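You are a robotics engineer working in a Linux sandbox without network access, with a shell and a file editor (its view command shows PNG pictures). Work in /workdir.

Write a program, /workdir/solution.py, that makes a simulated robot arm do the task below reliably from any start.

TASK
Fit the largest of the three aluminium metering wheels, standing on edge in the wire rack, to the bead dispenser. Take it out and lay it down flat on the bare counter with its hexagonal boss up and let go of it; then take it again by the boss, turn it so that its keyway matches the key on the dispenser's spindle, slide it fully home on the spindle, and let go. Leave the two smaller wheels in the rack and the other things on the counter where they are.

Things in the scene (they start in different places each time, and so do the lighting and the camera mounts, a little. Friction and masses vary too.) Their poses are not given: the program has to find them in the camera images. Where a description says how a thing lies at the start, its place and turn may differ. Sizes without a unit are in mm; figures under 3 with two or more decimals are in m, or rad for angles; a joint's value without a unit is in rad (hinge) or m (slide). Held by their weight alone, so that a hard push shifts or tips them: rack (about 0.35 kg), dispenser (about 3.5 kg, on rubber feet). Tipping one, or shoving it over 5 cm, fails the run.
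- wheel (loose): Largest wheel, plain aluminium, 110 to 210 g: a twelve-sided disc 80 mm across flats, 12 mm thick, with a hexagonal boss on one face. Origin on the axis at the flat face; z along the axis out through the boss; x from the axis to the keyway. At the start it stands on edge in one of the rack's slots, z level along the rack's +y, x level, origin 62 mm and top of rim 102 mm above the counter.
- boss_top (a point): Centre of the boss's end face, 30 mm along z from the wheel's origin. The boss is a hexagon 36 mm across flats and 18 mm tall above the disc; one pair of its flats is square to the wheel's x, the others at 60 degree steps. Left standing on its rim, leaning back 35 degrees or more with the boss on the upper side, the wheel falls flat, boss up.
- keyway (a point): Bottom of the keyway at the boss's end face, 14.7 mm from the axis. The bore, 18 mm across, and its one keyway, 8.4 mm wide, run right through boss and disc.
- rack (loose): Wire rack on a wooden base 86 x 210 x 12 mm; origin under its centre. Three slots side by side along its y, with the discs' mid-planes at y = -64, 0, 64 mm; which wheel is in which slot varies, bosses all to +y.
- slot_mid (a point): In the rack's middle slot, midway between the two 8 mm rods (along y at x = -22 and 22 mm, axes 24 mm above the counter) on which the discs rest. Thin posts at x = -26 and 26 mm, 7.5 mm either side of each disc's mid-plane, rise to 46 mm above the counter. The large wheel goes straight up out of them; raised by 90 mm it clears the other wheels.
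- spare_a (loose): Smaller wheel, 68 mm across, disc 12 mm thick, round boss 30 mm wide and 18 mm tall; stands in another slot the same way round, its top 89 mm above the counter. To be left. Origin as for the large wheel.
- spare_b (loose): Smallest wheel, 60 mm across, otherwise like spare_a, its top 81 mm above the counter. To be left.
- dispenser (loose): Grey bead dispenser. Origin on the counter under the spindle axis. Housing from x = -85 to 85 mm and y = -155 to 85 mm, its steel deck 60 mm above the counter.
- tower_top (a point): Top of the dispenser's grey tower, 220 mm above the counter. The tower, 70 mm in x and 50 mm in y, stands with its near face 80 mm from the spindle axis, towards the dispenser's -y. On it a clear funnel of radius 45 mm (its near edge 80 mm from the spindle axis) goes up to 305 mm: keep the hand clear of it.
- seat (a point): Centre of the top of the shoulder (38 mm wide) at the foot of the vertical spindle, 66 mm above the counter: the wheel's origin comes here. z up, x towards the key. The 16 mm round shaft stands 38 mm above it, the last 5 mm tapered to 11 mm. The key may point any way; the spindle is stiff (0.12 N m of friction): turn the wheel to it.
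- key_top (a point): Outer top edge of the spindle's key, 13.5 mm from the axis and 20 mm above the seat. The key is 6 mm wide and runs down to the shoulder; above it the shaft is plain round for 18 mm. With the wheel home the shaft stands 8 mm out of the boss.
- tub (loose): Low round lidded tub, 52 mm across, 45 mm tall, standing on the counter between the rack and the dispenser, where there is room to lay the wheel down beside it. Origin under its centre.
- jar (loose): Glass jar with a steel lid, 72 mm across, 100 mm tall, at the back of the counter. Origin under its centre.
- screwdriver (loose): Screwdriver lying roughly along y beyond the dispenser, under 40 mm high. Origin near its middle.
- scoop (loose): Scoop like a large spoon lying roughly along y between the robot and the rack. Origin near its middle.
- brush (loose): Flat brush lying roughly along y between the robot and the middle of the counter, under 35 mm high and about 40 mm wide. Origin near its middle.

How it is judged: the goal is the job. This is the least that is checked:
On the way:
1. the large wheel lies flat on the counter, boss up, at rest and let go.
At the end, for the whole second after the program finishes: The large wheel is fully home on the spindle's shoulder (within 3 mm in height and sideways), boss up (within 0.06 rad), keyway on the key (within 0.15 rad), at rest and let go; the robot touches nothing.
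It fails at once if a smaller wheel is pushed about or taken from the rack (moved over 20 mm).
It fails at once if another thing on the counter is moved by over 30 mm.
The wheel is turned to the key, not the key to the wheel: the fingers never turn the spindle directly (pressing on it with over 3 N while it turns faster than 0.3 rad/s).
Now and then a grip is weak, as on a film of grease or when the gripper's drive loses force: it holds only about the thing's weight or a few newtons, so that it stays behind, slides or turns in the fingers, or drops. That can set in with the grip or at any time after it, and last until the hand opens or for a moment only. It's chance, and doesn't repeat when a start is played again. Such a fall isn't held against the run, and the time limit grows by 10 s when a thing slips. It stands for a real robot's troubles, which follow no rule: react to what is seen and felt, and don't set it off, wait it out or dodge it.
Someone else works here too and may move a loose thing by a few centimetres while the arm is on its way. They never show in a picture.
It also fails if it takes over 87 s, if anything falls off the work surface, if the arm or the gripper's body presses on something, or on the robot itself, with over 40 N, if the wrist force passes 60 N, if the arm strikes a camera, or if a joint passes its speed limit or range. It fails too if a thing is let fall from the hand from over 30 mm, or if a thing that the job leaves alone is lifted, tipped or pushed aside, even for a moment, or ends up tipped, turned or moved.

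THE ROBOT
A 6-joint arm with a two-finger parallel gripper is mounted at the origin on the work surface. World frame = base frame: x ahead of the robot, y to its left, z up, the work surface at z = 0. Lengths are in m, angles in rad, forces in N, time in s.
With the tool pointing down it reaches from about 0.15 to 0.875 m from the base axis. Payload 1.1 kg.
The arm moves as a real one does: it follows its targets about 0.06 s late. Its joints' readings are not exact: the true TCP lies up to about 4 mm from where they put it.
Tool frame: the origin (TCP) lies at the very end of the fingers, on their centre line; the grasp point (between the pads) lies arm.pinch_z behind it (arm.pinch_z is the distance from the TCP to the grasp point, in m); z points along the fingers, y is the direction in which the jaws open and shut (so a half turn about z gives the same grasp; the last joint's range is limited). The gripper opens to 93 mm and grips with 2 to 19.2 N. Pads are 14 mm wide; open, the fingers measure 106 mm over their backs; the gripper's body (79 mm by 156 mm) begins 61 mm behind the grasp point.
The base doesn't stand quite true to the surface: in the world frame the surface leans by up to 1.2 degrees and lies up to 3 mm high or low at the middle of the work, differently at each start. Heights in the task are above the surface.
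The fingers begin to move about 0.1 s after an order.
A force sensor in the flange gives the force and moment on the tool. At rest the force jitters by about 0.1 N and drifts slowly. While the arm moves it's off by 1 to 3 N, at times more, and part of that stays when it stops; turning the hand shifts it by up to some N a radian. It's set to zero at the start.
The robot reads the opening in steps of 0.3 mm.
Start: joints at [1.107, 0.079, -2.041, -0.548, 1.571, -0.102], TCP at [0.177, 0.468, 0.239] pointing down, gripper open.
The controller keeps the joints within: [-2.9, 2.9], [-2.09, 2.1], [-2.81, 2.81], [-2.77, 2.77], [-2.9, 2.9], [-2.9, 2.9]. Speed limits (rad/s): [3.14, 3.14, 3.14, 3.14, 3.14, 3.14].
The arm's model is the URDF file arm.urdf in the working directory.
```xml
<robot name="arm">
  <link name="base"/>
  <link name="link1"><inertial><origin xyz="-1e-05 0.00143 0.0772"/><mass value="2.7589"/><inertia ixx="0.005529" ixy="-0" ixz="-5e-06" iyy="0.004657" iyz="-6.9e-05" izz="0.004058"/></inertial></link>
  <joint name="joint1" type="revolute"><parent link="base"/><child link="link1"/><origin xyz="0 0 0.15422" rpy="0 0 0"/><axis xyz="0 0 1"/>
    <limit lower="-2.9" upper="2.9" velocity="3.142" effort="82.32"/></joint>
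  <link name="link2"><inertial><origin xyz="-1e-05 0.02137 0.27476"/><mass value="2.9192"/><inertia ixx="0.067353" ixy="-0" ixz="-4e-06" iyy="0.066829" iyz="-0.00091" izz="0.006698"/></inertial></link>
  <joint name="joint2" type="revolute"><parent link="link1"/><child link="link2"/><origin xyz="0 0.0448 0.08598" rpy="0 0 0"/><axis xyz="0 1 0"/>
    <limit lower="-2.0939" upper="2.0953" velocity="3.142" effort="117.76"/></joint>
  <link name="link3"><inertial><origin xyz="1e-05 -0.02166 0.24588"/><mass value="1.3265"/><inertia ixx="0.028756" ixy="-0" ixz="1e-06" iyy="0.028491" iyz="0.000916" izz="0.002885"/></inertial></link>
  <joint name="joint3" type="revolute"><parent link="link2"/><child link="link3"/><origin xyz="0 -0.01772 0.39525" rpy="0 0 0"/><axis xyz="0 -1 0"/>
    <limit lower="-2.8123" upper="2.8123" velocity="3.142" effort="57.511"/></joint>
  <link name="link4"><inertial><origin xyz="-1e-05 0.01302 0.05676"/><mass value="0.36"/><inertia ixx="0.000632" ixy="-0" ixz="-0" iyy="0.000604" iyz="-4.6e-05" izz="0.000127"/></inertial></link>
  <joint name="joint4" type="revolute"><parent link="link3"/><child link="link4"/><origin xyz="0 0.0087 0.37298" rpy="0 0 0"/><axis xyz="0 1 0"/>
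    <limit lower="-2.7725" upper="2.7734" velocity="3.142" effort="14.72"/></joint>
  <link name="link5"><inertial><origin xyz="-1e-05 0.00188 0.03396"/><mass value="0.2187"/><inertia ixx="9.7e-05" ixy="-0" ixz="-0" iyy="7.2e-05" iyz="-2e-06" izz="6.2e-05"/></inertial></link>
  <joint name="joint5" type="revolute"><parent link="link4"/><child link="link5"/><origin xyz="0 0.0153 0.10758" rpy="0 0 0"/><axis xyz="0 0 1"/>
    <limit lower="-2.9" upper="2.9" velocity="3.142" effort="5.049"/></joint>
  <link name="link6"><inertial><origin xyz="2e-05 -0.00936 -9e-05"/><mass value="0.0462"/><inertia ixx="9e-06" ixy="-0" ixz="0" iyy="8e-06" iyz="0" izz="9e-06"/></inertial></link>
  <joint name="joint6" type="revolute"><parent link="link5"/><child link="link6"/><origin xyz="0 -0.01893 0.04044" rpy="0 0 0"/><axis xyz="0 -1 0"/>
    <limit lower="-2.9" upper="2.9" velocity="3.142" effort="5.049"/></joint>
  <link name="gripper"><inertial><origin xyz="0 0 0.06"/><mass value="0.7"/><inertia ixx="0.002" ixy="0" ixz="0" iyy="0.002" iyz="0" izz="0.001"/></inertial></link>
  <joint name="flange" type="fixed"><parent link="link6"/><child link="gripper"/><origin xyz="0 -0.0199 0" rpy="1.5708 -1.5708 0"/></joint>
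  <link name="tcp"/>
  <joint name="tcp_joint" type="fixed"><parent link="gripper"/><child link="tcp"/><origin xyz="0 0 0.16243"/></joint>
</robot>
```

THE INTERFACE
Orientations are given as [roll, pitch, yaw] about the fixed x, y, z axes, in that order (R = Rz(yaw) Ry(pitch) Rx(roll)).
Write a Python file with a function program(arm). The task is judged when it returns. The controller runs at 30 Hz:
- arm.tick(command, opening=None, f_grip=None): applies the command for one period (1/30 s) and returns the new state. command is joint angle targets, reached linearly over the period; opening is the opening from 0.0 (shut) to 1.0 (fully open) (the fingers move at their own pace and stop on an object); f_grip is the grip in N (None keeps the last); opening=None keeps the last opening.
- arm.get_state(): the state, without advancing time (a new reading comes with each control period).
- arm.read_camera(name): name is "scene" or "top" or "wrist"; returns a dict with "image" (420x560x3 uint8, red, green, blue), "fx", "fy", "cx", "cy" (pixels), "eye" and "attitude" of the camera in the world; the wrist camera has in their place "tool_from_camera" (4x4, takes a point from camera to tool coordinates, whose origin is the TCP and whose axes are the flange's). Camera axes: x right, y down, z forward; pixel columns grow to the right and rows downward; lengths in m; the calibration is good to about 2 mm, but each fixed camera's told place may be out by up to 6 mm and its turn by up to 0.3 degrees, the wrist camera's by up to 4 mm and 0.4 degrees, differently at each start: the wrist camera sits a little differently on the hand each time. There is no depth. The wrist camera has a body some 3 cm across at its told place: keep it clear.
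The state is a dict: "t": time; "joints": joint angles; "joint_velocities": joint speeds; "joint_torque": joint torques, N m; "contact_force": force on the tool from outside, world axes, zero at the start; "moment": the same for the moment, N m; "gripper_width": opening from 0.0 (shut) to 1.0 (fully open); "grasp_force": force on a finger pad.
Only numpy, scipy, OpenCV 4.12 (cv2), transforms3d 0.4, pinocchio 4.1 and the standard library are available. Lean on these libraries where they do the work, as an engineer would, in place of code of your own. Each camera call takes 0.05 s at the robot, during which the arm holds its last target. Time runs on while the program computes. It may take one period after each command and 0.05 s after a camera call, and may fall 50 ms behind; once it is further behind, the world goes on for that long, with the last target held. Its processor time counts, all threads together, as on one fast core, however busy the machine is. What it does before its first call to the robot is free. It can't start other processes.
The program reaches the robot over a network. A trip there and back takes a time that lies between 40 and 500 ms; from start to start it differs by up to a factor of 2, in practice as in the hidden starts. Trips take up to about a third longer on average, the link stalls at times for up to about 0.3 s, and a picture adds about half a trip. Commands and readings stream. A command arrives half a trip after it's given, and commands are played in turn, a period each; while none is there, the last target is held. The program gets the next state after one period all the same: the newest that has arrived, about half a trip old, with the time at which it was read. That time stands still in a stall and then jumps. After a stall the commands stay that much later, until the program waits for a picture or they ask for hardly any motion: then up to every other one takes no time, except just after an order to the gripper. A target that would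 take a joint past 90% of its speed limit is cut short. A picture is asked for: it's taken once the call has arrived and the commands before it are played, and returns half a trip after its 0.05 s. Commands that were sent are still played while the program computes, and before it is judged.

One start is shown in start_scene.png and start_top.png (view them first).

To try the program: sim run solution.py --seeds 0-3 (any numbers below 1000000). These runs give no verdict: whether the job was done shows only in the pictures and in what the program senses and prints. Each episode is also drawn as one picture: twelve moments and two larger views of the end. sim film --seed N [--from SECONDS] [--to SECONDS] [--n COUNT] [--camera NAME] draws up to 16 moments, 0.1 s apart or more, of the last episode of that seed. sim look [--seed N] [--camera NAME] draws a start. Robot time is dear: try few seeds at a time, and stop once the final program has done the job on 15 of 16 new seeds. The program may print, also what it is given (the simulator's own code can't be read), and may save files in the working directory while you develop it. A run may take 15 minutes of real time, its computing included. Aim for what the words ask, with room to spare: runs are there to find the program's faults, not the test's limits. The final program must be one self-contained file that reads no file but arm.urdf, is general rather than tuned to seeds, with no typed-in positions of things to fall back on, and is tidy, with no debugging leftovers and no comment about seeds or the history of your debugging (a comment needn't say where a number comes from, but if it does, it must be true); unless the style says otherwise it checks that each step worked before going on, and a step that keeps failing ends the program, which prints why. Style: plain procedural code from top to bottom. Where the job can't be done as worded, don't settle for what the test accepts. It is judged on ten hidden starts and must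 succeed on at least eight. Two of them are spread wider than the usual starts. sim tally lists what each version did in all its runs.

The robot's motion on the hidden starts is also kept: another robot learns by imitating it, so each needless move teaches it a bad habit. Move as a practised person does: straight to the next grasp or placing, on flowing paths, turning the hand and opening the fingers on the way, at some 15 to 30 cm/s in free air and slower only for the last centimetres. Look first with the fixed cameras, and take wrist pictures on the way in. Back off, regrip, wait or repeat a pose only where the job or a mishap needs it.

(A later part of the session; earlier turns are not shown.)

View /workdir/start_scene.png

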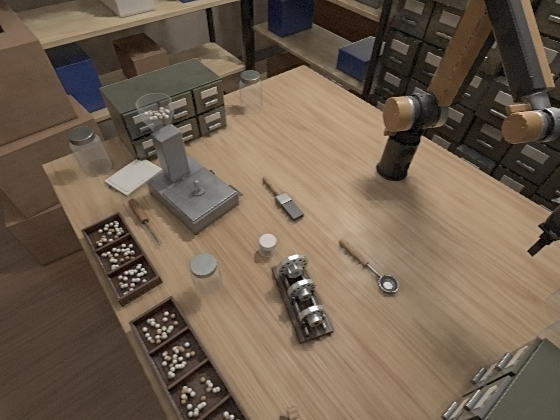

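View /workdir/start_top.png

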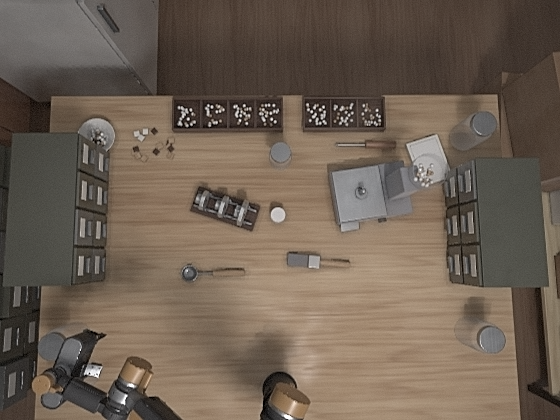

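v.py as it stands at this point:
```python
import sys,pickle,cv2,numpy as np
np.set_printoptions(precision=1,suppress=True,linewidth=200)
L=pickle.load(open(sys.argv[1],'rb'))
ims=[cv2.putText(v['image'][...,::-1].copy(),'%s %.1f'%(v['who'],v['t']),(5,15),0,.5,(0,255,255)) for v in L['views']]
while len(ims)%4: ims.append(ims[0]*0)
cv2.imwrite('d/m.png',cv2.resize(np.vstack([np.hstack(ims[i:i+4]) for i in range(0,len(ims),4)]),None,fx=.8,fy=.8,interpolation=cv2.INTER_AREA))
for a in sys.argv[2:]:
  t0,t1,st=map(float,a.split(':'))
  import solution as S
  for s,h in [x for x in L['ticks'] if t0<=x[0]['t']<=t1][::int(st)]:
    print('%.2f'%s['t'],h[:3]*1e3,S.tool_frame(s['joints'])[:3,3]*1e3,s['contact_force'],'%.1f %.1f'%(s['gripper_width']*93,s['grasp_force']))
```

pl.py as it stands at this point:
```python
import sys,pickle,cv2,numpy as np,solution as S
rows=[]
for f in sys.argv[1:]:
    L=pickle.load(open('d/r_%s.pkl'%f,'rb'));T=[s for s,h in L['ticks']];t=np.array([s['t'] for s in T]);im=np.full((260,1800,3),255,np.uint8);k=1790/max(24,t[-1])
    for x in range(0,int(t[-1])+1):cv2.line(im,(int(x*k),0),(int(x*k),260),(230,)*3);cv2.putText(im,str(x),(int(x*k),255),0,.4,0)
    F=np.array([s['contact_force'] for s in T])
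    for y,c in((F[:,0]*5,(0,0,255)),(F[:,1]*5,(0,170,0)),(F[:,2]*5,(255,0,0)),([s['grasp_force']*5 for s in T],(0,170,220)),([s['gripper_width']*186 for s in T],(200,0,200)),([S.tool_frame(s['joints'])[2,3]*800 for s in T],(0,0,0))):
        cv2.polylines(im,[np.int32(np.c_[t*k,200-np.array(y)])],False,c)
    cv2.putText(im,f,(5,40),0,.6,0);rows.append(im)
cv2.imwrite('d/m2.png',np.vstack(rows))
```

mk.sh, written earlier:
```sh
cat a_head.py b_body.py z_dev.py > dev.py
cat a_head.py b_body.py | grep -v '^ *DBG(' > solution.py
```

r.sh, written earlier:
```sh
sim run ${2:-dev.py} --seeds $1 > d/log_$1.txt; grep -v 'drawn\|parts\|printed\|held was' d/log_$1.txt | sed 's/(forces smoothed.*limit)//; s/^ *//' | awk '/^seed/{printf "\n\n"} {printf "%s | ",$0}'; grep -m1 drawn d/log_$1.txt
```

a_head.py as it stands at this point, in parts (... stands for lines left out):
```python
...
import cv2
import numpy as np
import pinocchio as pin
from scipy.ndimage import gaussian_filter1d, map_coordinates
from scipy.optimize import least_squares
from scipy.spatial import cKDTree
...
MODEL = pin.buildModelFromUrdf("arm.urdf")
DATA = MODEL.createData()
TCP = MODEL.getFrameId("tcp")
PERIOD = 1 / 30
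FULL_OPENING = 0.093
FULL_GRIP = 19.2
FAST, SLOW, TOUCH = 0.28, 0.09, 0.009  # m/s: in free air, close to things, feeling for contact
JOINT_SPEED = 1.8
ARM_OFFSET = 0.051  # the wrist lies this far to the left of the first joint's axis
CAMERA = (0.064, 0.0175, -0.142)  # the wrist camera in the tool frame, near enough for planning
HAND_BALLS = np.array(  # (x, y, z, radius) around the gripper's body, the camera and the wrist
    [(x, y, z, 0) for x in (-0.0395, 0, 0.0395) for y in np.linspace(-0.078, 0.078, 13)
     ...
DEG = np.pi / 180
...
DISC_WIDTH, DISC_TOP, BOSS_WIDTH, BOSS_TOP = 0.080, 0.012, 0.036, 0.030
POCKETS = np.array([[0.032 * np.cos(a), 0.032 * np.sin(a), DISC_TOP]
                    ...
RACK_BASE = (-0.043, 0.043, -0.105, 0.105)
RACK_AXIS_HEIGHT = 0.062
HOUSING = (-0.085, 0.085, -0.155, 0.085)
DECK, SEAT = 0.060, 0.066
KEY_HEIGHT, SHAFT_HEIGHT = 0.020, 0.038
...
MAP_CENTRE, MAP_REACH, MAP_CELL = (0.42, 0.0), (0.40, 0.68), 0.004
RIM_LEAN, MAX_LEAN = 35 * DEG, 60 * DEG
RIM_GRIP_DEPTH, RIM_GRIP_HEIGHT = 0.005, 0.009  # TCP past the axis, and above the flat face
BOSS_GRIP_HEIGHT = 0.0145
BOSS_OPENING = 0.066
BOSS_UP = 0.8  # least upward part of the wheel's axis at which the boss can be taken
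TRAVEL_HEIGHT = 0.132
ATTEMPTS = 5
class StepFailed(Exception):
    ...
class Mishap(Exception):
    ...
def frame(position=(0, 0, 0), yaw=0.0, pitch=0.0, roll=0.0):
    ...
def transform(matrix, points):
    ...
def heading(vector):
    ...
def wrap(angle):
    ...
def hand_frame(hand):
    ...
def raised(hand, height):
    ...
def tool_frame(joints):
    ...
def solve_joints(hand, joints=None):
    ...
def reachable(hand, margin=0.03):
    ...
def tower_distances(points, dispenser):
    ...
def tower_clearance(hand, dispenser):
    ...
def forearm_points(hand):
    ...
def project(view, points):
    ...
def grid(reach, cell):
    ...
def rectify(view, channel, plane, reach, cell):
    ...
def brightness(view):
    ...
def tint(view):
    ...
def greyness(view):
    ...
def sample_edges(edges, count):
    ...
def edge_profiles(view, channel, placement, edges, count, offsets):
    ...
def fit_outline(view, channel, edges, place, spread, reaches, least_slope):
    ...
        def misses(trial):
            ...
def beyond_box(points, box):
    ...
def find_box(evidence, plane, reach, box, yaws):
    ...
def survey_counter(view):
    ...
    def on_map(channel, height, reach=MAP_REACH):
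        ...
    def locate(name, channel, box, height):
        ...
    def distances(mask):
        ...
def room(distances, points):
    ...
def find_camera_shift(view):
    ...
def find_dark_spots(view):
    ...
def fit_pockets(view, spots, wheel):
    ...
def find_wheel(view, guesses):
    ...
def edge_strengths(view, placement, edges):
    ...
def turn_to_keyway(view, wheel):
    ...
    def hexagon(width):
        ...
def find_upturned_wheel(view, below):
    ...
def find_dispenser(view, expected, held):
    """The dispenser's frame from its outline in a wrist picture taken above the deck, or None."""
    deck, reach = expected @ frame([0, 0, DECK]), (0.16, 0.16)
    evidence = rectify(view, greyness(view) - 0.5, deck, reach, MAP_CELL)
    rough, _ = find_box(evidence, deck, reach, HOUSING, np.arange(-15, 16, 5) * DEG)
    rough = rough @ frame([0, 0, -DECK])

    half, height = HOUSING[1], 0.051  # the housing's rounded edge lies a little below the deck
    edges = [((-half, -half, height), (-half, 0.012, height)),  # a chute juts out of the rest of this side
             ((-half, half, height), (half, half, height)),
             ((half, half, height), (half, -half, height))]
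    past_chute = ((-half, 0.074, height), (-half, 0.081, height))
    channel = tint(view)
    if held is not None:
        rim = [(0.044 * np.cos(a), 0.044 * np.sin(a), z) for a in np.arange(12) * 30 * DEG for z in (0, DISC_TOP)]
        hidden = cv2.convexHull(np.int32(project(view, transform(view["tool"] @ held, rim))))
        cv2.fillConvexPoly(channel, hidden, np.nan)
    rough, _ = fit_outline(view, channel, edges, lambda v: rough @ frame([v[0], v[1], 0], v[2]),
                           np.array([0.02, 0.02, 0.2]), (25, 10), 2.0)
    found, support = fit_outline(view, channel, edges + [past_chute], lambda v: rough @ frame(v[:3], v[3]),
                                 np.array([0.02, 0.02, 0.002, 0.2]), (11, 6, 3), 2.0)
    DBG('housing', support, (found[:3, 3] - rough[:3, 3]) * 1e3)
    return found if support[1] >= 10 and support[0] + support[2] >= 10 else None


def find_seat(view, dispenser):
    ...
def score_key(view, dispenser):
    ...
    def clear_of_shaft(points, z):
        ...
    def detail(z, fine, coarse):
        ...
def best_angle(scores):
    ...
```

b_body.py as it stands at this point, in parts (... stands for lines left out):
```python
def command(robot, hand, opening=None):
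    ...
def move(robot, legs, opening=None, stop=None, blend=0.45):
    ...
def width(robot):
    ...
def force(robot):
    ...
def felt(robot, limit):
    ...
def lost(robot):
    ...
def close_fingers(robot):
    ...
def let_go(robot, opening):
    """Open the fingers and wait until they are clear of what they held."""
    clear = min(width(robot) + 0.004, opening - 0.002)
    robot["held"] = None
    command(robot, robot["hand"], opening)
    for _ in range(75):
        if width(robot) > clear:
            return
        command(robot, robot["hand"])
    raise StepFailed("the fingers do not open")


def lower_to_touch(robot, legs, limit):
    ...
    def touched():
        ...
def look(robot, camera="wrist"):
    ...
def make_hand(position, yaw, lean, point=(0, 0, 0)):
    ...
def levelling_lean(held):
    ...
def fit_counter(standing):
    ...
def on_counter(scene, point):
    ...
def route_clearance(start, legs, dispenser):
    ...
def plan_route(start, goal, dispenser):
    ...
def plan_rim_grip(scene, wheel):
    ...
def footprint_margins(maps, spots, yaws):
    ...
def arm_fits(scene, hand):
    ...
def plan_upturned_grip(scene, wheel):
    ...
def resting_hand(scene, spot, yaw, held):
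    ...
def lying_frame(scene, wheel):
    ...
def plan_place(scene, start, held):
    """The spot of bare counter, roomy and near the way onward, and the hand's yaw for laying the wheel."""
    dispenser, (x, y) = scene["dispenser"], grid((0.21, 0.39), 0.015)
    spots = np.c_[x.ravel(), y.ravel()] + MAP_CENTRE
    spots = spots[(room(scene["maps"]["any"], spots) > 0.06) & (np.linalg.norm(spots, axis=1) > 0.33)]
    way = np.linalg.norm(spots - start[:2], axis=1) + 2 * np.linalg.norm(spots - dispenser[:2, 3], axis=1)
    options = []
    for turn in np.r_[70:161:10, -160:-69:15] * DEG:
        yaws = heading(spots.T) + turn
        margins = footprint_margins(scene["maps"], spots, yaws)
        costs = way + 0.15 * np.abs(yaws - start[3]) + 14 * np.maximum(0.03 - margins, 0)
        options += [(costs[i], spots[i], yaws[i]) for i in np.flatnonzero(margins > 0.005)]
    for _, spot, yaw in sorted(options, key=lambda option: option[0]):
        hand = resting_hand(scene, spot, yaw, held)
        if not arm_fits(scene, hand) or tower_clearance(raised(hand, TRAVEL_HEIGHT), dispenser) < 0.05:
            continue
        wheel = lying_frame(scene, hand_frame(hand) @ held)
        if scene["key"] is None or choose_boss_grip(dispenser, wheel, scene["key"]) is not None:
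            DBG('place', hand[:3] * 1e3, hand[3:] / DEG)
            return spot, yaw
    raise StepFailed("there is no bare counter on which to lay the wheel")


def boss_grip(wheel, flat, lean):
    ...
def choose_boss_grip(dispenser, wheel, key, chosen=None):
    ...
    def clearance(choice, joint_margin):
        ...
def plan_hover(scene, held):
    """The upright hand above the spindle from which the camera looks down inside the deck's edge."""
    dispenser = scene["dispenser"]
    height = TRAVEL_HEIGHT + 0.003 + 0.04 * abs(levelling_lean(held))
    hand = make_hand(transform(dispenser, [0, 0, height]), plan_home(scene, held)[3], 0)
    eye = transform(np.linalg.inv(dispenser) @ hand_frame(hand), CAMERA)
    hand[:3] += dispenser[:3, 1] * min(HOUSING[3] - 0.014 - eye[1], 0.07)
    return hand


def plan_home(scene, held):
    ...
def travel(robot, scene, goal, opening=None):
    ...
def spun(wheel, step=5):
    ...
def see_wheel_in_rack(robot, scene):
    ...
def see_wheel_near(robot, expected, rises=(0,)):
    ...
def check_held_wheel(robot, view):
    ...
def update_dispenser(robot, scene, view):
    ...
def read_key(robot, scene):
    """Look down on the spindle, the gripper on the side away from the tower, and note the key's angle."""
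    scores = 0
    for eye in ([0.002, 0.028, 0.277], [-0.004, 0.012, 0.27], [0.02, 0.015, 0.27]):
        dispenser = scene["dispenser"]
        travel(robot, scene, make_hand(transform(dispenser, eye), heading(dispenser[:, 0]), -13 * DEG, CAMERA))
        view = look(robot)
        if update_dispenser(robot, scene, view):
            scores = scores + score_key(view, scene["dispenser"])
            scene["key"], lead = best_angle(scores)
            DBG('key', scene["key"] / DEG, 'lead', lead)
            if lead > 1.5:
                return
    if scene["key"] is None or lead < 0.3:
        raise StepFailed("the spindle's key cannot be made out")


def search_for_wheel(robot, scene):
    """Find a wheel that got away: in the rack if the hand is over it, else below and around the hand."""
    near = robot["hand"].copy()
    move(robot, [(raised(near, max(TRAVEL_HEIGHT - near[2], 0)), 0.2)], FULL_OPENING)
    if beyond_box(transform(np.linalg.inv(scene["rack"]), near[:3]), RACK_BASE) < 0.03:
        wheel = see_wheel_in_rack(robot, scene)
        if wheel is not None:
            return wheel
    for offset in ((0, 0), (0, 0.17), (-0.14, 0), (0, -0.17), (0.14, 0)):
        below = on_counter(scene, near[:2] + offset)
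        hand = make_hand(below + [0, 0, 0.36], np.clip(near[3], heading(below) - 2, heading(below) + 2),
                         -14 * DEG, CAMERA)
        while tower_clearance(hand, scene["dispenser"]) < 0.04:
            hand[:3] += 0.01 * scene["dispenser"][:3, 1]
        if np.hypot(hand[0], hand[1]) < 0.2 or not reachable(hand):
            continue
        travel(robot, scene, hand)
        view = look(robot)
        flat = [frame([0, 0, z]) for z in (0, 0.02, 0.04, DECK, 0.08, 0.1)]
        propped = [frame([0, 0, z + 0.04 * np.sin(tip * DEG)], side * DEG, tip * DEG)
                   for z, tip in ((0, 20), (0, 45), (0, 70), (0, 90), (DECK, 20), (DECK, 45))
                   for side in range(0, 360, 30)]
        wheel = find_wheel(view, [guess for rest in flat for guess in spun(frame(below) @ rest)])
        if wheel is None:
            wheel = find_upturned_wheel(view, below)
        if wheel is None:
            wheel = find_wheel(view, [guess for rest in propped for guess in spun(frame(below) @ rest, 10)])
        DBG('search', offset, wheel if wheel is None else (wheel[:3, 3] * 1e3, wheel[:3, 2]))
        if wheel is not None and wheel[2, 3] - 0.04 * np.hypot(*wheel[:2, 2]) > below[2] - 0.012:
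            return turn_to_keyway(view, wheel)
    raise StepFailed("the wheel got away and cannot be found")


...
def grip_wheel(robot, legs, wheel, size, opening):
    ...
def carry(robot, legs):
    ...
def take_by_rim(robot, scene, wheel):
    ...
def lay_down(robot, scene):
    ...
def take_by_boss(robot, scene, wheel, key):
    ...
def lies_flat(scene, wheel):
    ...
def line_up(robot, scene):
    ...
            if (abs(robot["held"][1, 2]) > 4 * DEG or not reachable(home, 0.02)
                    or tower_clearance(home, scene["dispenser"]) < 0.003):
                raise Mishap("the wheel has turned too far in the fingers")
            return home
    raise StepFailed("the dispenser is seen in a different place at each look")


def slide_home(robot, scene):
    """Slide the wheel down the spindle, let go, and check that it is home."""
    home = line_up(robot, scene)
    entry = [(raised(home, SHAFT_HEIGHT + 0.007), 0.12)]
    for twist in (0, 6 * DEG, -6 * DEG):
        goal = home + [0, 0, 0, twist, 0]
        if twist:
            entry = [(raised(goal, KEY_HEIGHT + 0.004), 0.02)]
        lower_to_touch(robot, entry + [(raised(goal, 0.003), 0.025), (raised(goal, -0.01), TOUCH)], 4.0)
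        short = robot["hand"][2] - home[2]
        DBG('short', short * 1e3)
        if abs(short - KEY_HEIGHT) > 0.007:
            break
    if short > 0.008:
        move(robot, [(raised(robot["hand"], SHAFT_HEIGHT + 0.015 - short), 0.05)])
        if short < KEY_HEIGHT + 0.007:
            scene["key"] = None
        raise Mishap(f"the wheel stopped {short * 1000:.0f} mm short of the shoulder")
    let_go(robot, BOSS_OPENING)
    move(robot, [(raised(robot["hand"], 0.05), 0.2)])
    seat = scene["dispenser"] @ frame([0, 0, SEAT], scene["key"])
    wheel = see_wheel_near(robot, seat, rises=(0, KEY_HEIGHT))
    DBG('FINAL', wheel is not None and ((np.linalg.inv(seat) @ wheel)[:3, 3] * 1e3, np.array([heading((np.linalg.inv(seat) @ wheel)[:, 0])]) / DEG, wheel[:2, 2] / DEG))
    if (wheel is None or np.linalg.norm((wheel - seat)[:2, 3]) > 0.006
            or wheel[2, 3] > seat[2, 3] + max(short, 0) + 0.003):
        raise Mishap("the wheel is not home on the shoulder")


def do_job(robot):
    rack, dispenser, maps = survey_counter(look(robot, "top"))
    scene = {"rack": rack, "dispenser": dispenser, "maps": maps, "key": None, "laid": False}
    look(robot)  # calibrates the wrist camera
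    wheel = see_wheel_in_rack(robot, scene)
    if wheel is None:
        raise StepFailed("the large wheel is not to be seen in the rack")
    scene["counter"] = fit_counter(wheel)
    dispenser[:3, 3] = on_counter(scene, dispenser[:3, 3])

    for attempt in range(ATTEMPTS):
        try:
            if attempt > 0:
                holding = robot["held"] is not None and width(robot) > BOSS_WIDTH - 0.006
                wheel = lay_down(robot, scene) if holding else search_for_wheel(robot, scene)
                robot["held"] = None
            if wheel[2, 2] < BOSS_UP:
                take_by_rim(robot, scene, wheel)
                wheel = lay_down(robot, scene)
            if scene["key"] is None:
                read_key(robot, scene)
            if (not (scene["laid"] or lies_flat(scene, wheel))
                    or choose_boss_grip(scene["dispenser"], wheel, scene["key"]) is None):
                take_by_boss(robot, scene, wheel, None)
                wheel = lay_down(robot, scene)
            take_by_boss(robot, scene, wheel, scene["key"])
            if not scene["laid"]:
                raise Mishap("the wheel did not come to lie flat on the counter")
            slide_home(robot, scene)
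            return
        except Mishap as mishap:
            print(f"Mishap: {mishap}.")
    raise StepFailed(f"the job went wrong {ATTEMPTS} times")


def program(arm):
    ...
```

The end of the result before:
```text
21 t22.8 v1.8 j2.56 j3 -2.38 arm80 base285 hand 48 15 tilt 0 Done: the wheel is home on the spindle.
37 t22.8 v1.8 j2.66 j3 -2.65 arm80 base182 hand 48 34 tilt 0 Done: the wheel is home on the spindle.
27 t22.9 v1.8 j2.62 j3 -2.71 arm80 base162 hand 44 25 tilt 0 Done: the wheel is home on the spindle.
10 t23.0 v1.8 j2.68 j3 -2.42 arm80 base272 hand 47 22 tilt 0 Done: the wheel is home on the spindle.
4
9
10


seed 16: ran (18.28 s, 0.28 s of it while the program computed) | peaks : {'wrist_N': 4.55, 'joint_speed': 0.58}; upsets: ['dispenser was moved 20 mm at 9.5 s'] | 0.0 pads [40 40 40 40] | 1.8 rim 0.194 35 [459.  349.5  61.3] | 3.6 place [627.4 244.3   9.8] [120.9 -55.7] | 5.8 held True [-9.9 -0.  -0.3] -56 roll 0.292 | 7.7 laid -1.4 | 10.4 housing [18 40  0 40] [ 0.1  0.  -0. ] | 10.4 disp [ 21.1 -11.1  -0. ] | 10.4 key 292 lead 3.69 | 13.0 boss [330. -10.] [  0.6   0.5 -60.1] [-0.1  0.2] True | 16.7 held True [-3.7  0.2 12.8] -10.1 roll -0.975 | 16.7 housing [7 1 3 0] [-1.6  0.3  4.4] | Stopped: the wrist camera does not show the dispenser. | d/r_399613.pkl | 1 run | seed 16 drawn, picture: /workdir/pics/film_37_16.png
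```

```bash
cd /workdir; python3 v.py d/r_399613.pkl
```

View /workdir/d/m.png

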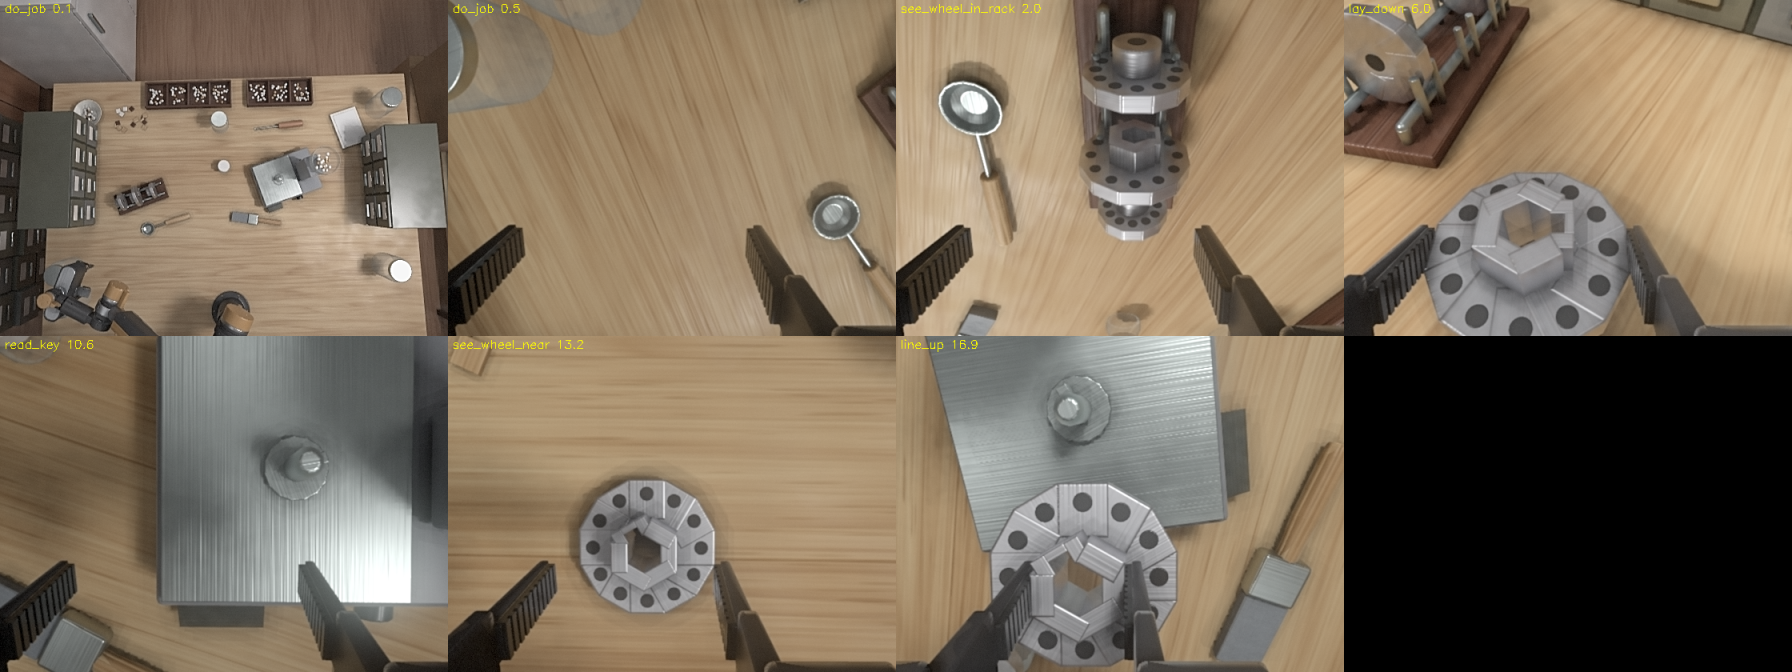

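```bash
cd /workdir; python3 - <<'E'
def sub(s,a,b):
    assert a in s,a
    return s.replace(a,b)
s=open('a_head.py').read()
a=s.index("    channel = tint(view)\n");b=s.index("    rough, _ = fit_outline(view, channel")
s=s[:a]+s[b:]
s=sub(s,'''    deck, reach = expected @ frame([0, 0, DECK]), (0.16, 0.16)
    evidence = rectify(view, greyness(view) - 0.5, deck, reach, MAP_CELL)
''','''    grey, channel = greyness(view) - 0.5, tint(view)
    if held is not None:
        rim = [(0.044 * np.cos(a), 0.044 * np.sin(a), z) for a in np.arange(12) * 30 * DEG for z in (0, DISC_TOP)]
        hidden = cv2.convexHull(np.int32(project(view, transform(view["tool"] @ held, rim))))
        cv2.fillConvexPoly(grey, hidden, 0)
        cv2.fillConvexPoly(channel, hidden, np.nan)
    deck, reach = expected @ frame([0, 0, DECK]), (0.16, 0.16)
    evidence = rectify(view, grey, deck, reach, MAP_CELL)
''')
open('a_head.py','w').write(s)
s=open('b_body.py').read()
s=sub(s,"eye[1], 0.07)","eye[1], 0.112)")
open('b_body.py','w').write(s)
E
sh mk.sh; sh r.sh 16-23
```

```text


seed 16: ran (22.47 s, 0.23 s of it while the program computed) | peaks : {'wrist_N': 11.91, 'joint_speed': 0.58}; upsets: ['dispenser was moved 20 mm at 9.5 s'] | 0.0 pads [40 40 40 40] | 1.8 rim 0.194 35 [459.  349.4  61. ] | 3.6 place [627.4 244.3   9.3] [120.9 -55.5] | 5.8 held True [-9.9 -0.  -0.6] -56 roll 0.28 | 7.6 laid -0.859 | 10.3 housing [19 40  0 40] [ 0. -0. -0.] | 10.3 disp [ 20.7 -10.9  -0. ] | 10.3 key 292 lead 3.13 | 12.8 boss [330. -10.] [  0.8   0.6 -60. ] [-0.1  0.3] True | 16.5 held True [-3.8  0.2 12.8] -9.9 roll -0.851 | 16.5 housing [ 0 25 23 40] [-0.  -0.1  0.2] | 16.5 disp [0.7 1.1 0.2] | 20.0 short 0.99 | 20.9 FINAL (array([-0.2, -0.8,  1. ]), array([0.3]), array([0.9, 1.3])) | Done: the wheel is home on the spindle. | d/r_399613.pkl | 

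seed 17: ran (23.53 s, 0.35 s of it while the program computed) | peaks : {'wrist_N': 10.85, 'joint_speed': 0.58} | 0.0 pads [40 35 38 39] | 2.6 rim 1 35 [609.7 286.7  67.1] | 4.4 place [449.6 215.   11.9] [ 95.  -54.5] | 6.5 held True [-10.2   0.    0.3] -55.1 roll 0.0674 | 8.2 laid 0.722 | 10.8 housing [20 40 40 40] [-0.2 -0.1  0.4] | 10.8 disp [  7.  -11.4   0.4] | 10.8 key 347 lead 1.02 | 11.6 housing [25 40 32 40] [-0.1 -0.1  0.4] | 11.6 disp [0.4 0.5 0.4] | 11.6 key 347 lead 4.68 | 14.0 boss [90.  0.] [  1.7  -0.3 -59.9] [-0.  -1.1] True | 17.9 held True [-0.1  0.1 14.2] -0.818 roll -0.351 | 17.9 housing [ 1 40 40 40] [-0.3 -0.   0.9] | 17.9 disp [ 0.4 -1.   0.9] | 21.0 short -0.36 | 21.9 FINAL (array([ 0.6,  0.1, -0.9]), array([-0.1]), array([-0.1, -0.9])) | Done: the wheel is home on the spindle. | d/r_417000.pkl | 

seed 18: ran (21.87 s, 0.26 s of it while the program computed) | peaks : {'wrist_N': 11.87, 'joint_speed': 0.57}; upsets: ['dispenser was moved 35 mm at 10.6 s'] | 0.0 pads [40 38 39 40] | 2.3 rim 1 35 [469.7 186.5  62.3] | 4.3 place [ 288.5 -281.5    6.1] [ 45.  -54.7] | 7.4 held True [-10.5  -0.1   0. ] -55.2 roll 0.314 | 9.2 laid -0.329 | 11.3 housing [27 39  0 40] [ 0.1 -0.  -0. ] | 11.3 disp [25.  12.8 -0. ] | 11.3 key 42 lead 2.17 | 13.1 boss [30.  0.] [  0.4  -1.2 -60. ] [-0.3 -1.3] True | 16.5 held True [-0.4 -0.3 14.9] 0.142 roll 0.678 | 16.5 housing [ 9 40 40 38] [ 0.1 -0.  -0.6] | 16.5 disp [-0.1  0.  -0.6] | 19.4 short 0.0519 | 20.3 FINAL (array([ 0.1, -0.5, -0.3]), array([0.6]), array([-0.8,  0.1])) | Done: the wheel is home on the spindle. | d/r_383661.pkl | 

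seed 19: ran (21.87 s, 0.23 s of it while the program computed) | peaks : {'wrist_N': 13.29, 'joint_speed': 0.58} | 0.0 pads [40 40 40 40] | 2.2 rim 1 35 [444.7 160.9  61.8] | 3.9 place [585.4 170.   10.8] [ 85.8 -54.6] | 6.1 held True [-10.7   0.1  -0. ] -55 roll 0.0759 | 7.8 laid 0.147 | 10.2 housing [21 40 32 40] [-0.3 -0.1  0.8] | 10.2 disp [ -3.4 -10.9   0.8] | 10.2 key 219 lead 4.58 | 12.2 boss [270.  10.] [  1.5   0.5 -59.8] [-0.4  0.5] True | 16.7 held True [ 4.1 -0.3 15.4] 9.69 roll 1.17 | 16.7 housing [32 39 33 36] [-0.1  0.  -0.2] | 16.7 disp [ 0.4  0.1 -0.2] | 19.4 short 1.03 | 20.4 FINAL (array([-0.3, -0.2,  0.6]), array([0.2]), array([-0.4, -0.9])) | Done: the wheel is home on the spindle. | d/r_403529.pkl | 

seed 20: ran (23.07 s, 0.11 s of it while the program computed) | peaks : {'wrist_N': 22.31, 'joint_speed': 0.58}; upsets: ['dispenser was moved 26 mm at 10.9 s'] | 0.0 pads [40 40 40 40] | 2.9 rim 1 35 [632.  119.1  61.8] | 5.0 place [480.5 125.    7.4] [ 84.  -56.3] | 7.2 held True [-9.4 -0.1 -0.2] -56.3 roll 0.304 | 9.2 laid 0.382 | 11.6 housing [ 0 39 40  0] [-0. -0. -0.] | 11.6 disp [-22.1  15.8  -0. ] | 11.6 key 40 lead 3.75 | 13.8 boss [30.  0.] [  0.8  -0.1 -60.8] [-0.  -0.2] True | 17.6 held True [ 0.1  0.2 14.5] 0.667 roll -0.562 | 17.6 housing [ 0 40 40 40] [ 1.   0.3 -5.1] | 17.6 disp [ 1.6  0.7 -5.1] | 20.4 short 1.25 | 21.4 FINAL (array([ 0.1, -0.1,  1.3]), array([0.]), array([-0.8,  0.9])) | Done: the wheel is home on the spindle. | d/r_401550.pkl | 

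seed 21: ran (24.42 s, 0.31 s of it while the program computed) | peaks : {'wrist_N': 11.51, 'joint_speed': 0.55} | 0.0 pads [40 39 39 40] | 2.9 rim 1 35 [633.6 187.   59.4] | 4.8 place [ 391.7 -325.3   12.8] [ 69.8 -55.7] | 8.2 held True [-10.8  -0.2   1.7] -56.1 roll 0.487 | 9.7 laid 2.2 | 12.2 housing [16 40 37 40] [ 0.3  0.2 -1.1] | 12.2 disp [-5.6 -9.6 -1.1] | 12.2 key 54 lead 1.44 | 13.1 housing [24 40 36 40] [ 0.  -0.2  0.6] | 13.1 disp [0.6 0.1 0.6] | 13.1 key 54 lead 2.81 | 15.2 boss [30.  0.] [  0.7  -1.3 -59.9] [-0.1  0.6] True | 18.9 held True [-0.2 -0.  13.9] -0.956 roll -0.216 | 18.9 housing [ 8 40 40 40] [ 0. -0.  0.] | 18.9 disp [0.5 0.1 0. ] | 21.8 short 1.18 | 22.8 FINAL (array([ 0.4, -0.7,  0.1]), array([0.1]), array([0.4, 0.5])) | Done: the wheel is home on the spindle. | d/r_439571.pkl | 

seed 22: ran (22.53 s, 0.18 s of it while the program computed) | peaks : {'wrist_N': 9.35, 'joint_speed': 0.57} | 0.0 pads [40 40 40 40] | 2.0 rim 1 35 [498.9 201.5  58.2] | 4.0 place [627.9 289.6   3.9] [114.3 -55. ] | 6.2 held True [-10.7  -0.1  -0.3] -55.6 roll -0.0249 | 8.1 laid 0.388 | 10.7 housing [24 40 40 40] [-0.1 -0.3  1.1] | 10.7 disp [ 5.4 -2.3  1.1] | 10.7 key 211 lead 4.46 | 13.0 boss [210.   0.] [  2.    0.5 -59.9] [-0.  -0.7] True | 17.2 held True [ 0.3 -0.2 14.8] -0.156 roll 0.221 | 17.2 housing [ 1 40 40 40] [ 0.1 -0.  -0.3] | 17.2 disp [-0.3  0.  -0.3] | 20.0 short 0.664 | 21.0 FINAL (array([-0.8,  0.3,  0.2]), array([0.1]), array([-0. , -0.4])) | Done: the wheel is home on the spindle. | d/r_399573.pkl | 

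seed 23: ran (22.17 s, 0.24 s of it while the program computed) | peaks : {'wrist_N': 24.69, 'joint_speed': 0.58}; upsets: ['dispenser was moved 27 mm at 6.5 s'] | 0.0 pads [40 39 38 40] | 2.6 rim 1 35 [566.9 211.2  62.5] | 4.4 place [ 272.2 -190.5   12.1] [ 64.2 -55.6] | 7.5 held True [-10.1   0.    0.9] -56.5 roll 0.0113 | 9.5 laid -0.124 | 11.9 housing [28 40 40 40] [-0.2  0.8 -1.9] | 11.9 disp [13.3 22.  -1.9] | 11.9 key 53 lead 5.15 | 13.8 boss [30.  0.] [  0.1  -1.  -60. ] [ 0.1 -0.4] True | 17.3 held True [ 0.   0.1 14.4] -0.667 roll -0.473 | 17.3 housing [ 6 40 40 40] [ 0.2 -0.  -0.8] | 17.3 disp [ 1.2 -0.2 -0.8] | 19.6 short 6.37 | 20.6 FINAL (array([0.7, 0.6, 0.8]), array([0.3]), array([-0.4,  0.7])) | Done: the wheel is home on the spindle. | d/r_398230.pkl | 8 run | seed 16 drawn, picture: /workdir/pics/film_45_16.png
```

```bash
cd /workdir; python3 pl.py 398230 401550 399613
```

View /workdir/d/m2.png

View /workdir/pics/film_45_16.png

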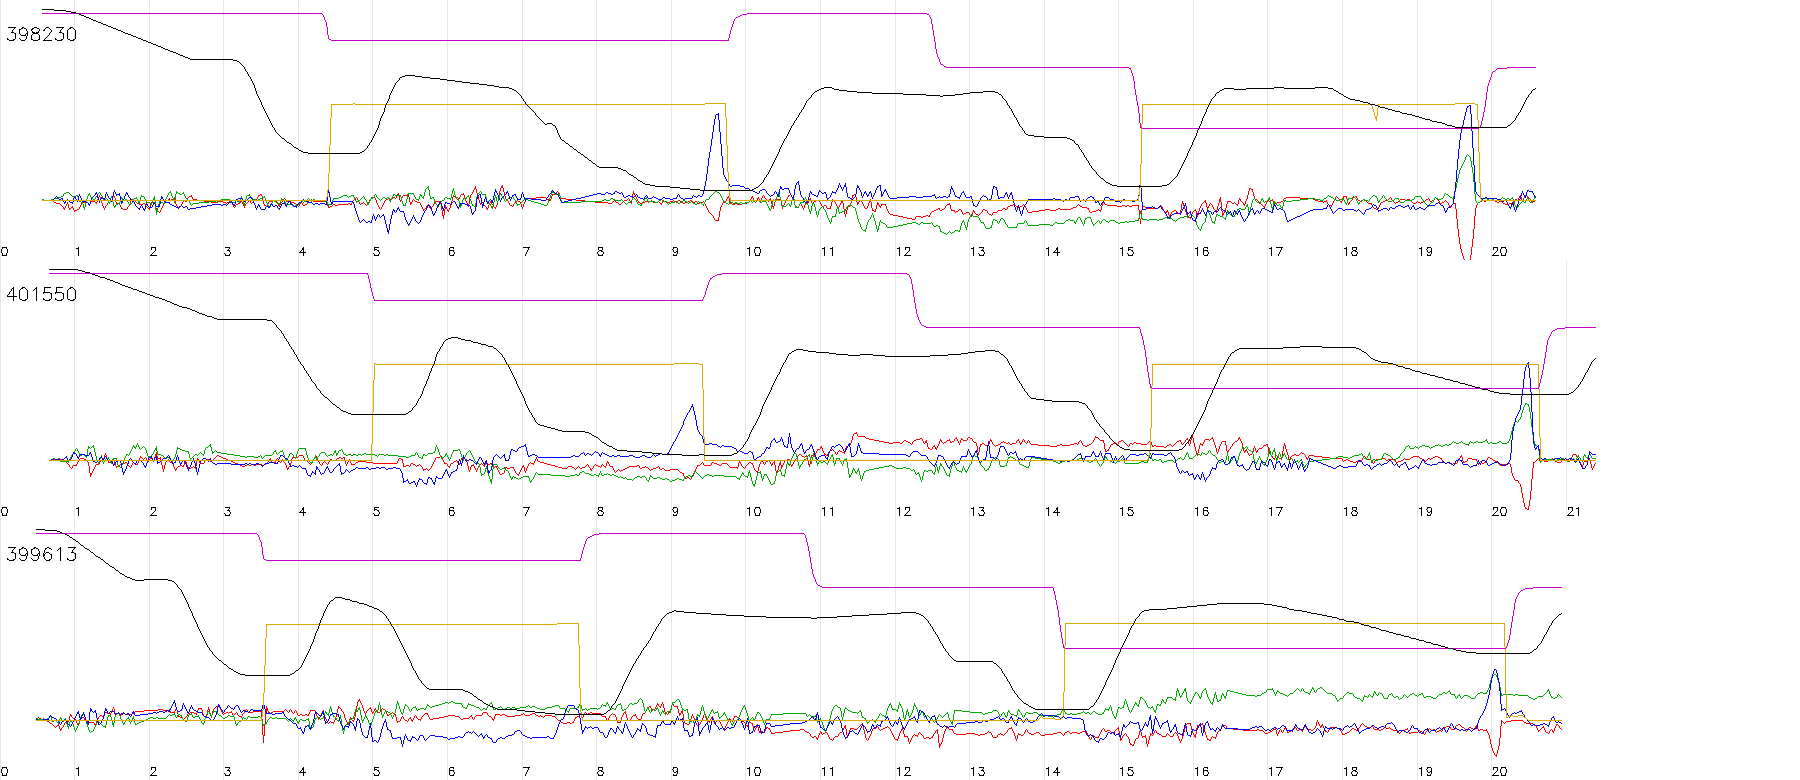

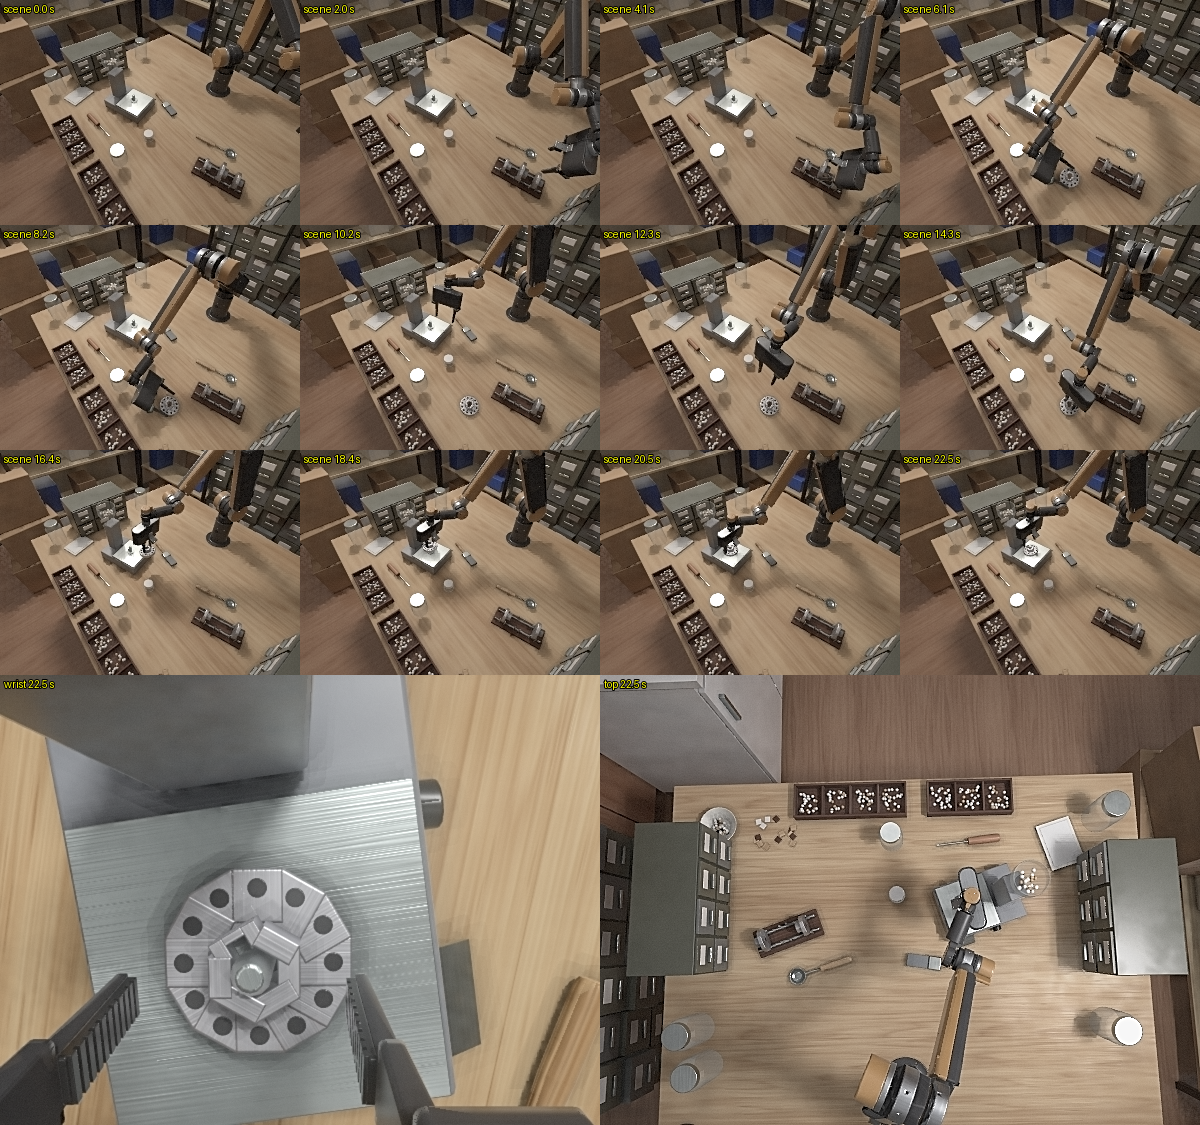

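```bash
cd /workdir; python3 - <<'E'
def sub(s,a,b):
    assert a in s,a
    return s.replace(a,b)
s=open('b_body.py').read()
s=sub(s,"axis=1) > 0.33)","axis=1) > 0.32)")
s=sub(s,"+ 2 * np.linalg.norm(spots","+ 3 * np.linalg.norm(spots")
s=sub(s,"14 * np.maximum(0.03 - margins, 0)","14 * np.maximum(0.022 - margins, 0)")
s=sub(s,"lead > 1.5","lead > 1.2")
a=s.index("def slide_home");b=s.index("def do_job")
s=s[:a]+'''def is_home(scene, wheel):
    offset = wheel[:3, 3] - transform(scene["dispenser"], [0, 0, SEAT])
    return np.linalg.norm(offset[:2]) < 0.006 and offset[2] < 0.004 and wheel[2, 2] > np.cos(4 * DEG)


def slide_home(robot, scene):
    """Slide the wheel down the spindle, twisting if it meets the key; let go and check that it is home."""
    home = line_up(robot, scene)
    entry = (raised(home, SHAFT_HEIGHT + 0.007), 0.12)
    for twist in (0, 7 * DEG, -7 * DEG):
        goal = home + [0, 0, 0, twist, 0]
        if twist:
            entry = (raised(goal, robot["hand"][2] - goal[2] + 0.003), 0.008)
        lower_to_touch(robot, [entry, (raised(goal, 0.003), 0.025), (raised(goal, -0.01), TOUCH)], 4.0)
        if robot["hand"][2] - home[2] > 0.004:
            check_held_wheel(robot, look(robot))  # it may only have sagged in the fingers
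            home[2] = plan_home(scene, robot["held"])[2]
        short = robot["hand"][2] - home[2]
        DBG('short', short * 1e3)
        if abs(short - KEY_HEIGHT) > 0.007:
            break
    if short > 0.008:
        move(robot, [(raised(robot["hand"], SHAFT_HEIGHT + 0.015 - short), 0.05)])
        if short < KEY_HEIGHT + 0.007:
            scene["key"] = None
        raise Mishap(f"the wheel stopped {short * 1000:.0f} mm short of the shoulder")
    let_go(robot, BOSS_OPENING)
    move(robot, [(raised(robot["hand"], 0.05), 0.2)])
    seat = scene["dispenser"] @ frame([0, 0, SEAT], scene["key"])
    wheel = see_wheel_near(robot, seat, rises=(0, KEY_HEIGHT))
    DBG('FINAL', wheel is not None and ((np.linalg.inv(seat) @ wheel)[:3, 3] * 1e3, np.array([heading((np.linalg.inv(seat) @ wheel)[:, 0])]) / DEG, wheel[:2, 2] / DEG))
    if wheel is None or not is_home(scene, wheel):
        raise Mishap("the wheel is not home on the shoulder")


'''+s[b:]
s=sub(s,'''                robot["held"] = None
            if wheel[2, 2] < BOSS_UP''','''                if is_home(scene, wheel):
                    return
            if wheel[2, 2] < BOSS_UP''')
s=sub(s,'''    near = robot["hand"].copy()
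''','''    near, robot["held"] = robot["hand"], None
''')
open('b_body.py','w').write(s)
E
sh mk.sh; python3 mock.py ok 5 20 | grep -c Done
cat > inj.sh <<'E'
# grip number, delay in ticks
cat dev.py > inj.py; cat >> inj.py <<X
_n=[0,0];_cf=close_fingers;_c2=command
def close_fingers(r): _n[0]+=1;_n[1]=0;_cf(r)
def command(robot,hand,opening=None):
    _n[1]+=1
    if _n[0]==$1 and _n[1]==$2: opening=width(robot)+0.004
    if _n[0]==$1 and _n[1]==$2+${3:-7}: opening=0.0
    _c2(robot,hand,opening)
X
E
sh inj.sh 1 10 14; sh r.sh 24 inj.py; sh inj.sh 1 55; sh r.sh 25 inj.py
cat dev.py > inj.py; cat >> inj.py <<'E'
_ba=best_angle;_k=[np.pi,9*DEG,0,0,0]
def best_angle(s):
    a,l=_ba(s);return a+_k.pop(0),5
E
sh r.sh 26 inj.py
```

```text
18


seed 24: ran (27.12 s, 0.23 s of it while the program computed) | peaks : {'wrist_N': 15.77, 'joint_speed': 0.58}; upsets: ['dispenser was moved 35 mm at 10.1 s'] | 0.0 pads [40 40 40 40] | 2.4 rim 1 35 [485.2 188.7  64.1] | 4.3 place [ 213.  -311.    -0.7] [ 53.7 -54.4] | Mishap: the wheel slipped out of the fingers. | 5.2 place [ 213.  -311.    -0.7] [ 53.7 -54.4] | Mishap: the wheel slipped out of the fingers. | 5.2 place [ 213.  -311.    -0.7] [ 53.7 -54.4] | Mishap: the wheel slipped out of the fingers. | 6.5 rim 1 35 [485.  188.6  63.6] | 8.4 place [ 213.  -311.    -0.7] [ 53.7 -54.4] | 11.8 held True [-10.5  -0.   -0.7] -54.9 roll 0.00861 | 13.5 laid 1.17 | 15.7 housing [ 0 40 40  0] [ 0. -0.  0.] | 15.7 disp [-29.5 -23.7   0. ] | 15.7 key 339 lead 3.99 | 17.8 boss [90.  0.] [ -0.3  -0.2 -60.1] [ 0.1 -1.5] True | 21.1 held True [-0.1 -0.3 14.3] -0.49 roll 0.463 | 21.1 housing [ 0 40 40 40] [-0.3 -0.1  1.2] | 21.1 disp [-0.3 -0.2  1.2] | 24.5 short 0.0279 | 25.5 FINAL (array([ 0.3,  0.2, -0.5]), array([0.1]), array([-0.6, -1.3])) | Done: the wheel is home on the spindle. | d/r_390554.pkl | 1 run | seed 24 drawn, picture: /workdir/pics/film_46_24.png


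seed 25: ran (27.97 s, 0.22 s of it while the program computed) | peaks : {'wrist_N': 10.17, 'joint_speed': 0.58} | 0.0 pads [40 40 40 40] | 2.1 rim 1 35 [420.2 153.8  61.4] | 4.0 place [ 256.8 -220.3   12.4] [ 68.6 -55.4] | Mishap: the wheel slipped out of the fingers. | 6.2 place [ 256.8 -220.3   12.4] [ 68.6 -55.4] | Mishap: the wheel slipped out of the fingers. | 7.5 search (0, 0) (array([ 252.5, -120.8,    3. ]), array([0., 0., 1.])) | 7.5 keyway 10 [4.3 6.9] | 9.2 housing [21 40 40 40] [-0.4 -0.4  1.8] | 9.2 disp [ 6.9 -4.6  1.8] | 9.2 key 235 lead 4.53 | 10.9 boss [30. 10.] [  2.   -0.6 -58.6] [-0.1  0.1] True | 12.4 place [ 253.9 -240.5   19.2] [26.7 10. ] | 14.4 held True [ 3.4 -0.  15. ] 9.75 roll -0.313 | 15.8 laid 2.8 | 18.4 boss [210.   0.] [  0.8  -0.2 -61.6] [ 0.1 -0.7] True | 22.7 held True [ 0.1 -0.3 13.9] 0.337 roll 0.0687 | 22.7 housing [ 9 40 40 40] [-0.1 -0.   0.5] | 22.7 disp [-1.  -0.7  0.5] | 25.4 short 0.163 | 26.3 FINAL (array([ 0.3,  0.1, -0.8]), array([-1.3]), array([1.2, 0.8])) | Done: the wheel is home on the spindle. | d/r_412291.pkl | 1 run | seed 25 drawn, picture: /workdir/pics/film_47_25.png


seed 26: ran (42.48 s, 0.33 s of it while the program computed) | peaks : {'wrist_N': 16.68, 'joint_speed': 0.58} | 0.0 pads [40 38 40 40] | 2.1 rim 1 35 [463.7 333.8  56.6] | 4.0 place [432.2 109.2   6.3] [123.6 -55.4] | 6.2 held True [-10.    0.    0.1] -55.8 roll -0.0584 | 8.1 laid -0.632 | 10.3 housing [19 40 40 40] [ 0.9  1.  -3.6] | 10.3 disp [  3.6 -11.3  -3.6] | 10.3 key 258 lead 5 | 12.9 boss [210.   0.] [  1.9   0.7 -60.2] [-0.4 -0.3] True | 17.9 held True [ 0.3 -0.2 14.5] 0.0902 roll 0.469 | 17.9 housing [32 40 39 40] [ 0. -0.  1.] | 17.9 disp [ 1.2 -1.3  1. ] | 19.7 held True [ 2.6 -0.1 14.1] 4.93 roll 0.332 | 19.7 short 20.9 | 20.9 held True [ 3.5 -0.1 13.9] 7.05 roll 0.17 | 20.9 short 20.1 | 22.1 held True [ 4.7 -0.  13.5] 10 roll 0.105 | 22.1 short 19.4 | Mishap: the wheel stopped 19 mm short of the shoulder. | 23.5 place [ 315.4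 -287.3   15. ] [97.9 10. ] | 25.2 held True [ 4.  -0.  13.5] 8.18 roll 0.0358 | 27.1 laid -0.521 | 29.2 housing [25 40 40 40] [-0.  -0.1  0.3] | 29.2 disp [-0.2  0.7  0.3] | 29.2 key 87 lead 5 | 31.0 boss [30.  0.] [  1.2   0.3 -61. ] [ 0.1 -0.1] True | 35.1 held True [-0.1 -0.1 14.3] 0.0726 roll 0.288 | 35.1 housing [32 40 36 40] [ 0.1  0.  -0.1] | 35.1 disp [ 0.5 -0.6 -0.1] | 36.9 held True [-0.  -0.1 14.3] 0.142 roll 0.226 | 36.9 short 20.1 | 37.7 held True [ 0.  -0.1 14.3] 0.375 roll 0.237 | 37.7 short 20.5 | 39.9 short 0.895 | 40.9 FINAL (array([-0.3, -0.2,  0.6]), array([-6.9]), array([0.4, 0.7])) | Done: the wheel is home on the spindle. | d/r_425547.pkl | 1 run | seed 26 drawn, picture: /workdir/pics/film_48_26.png
```

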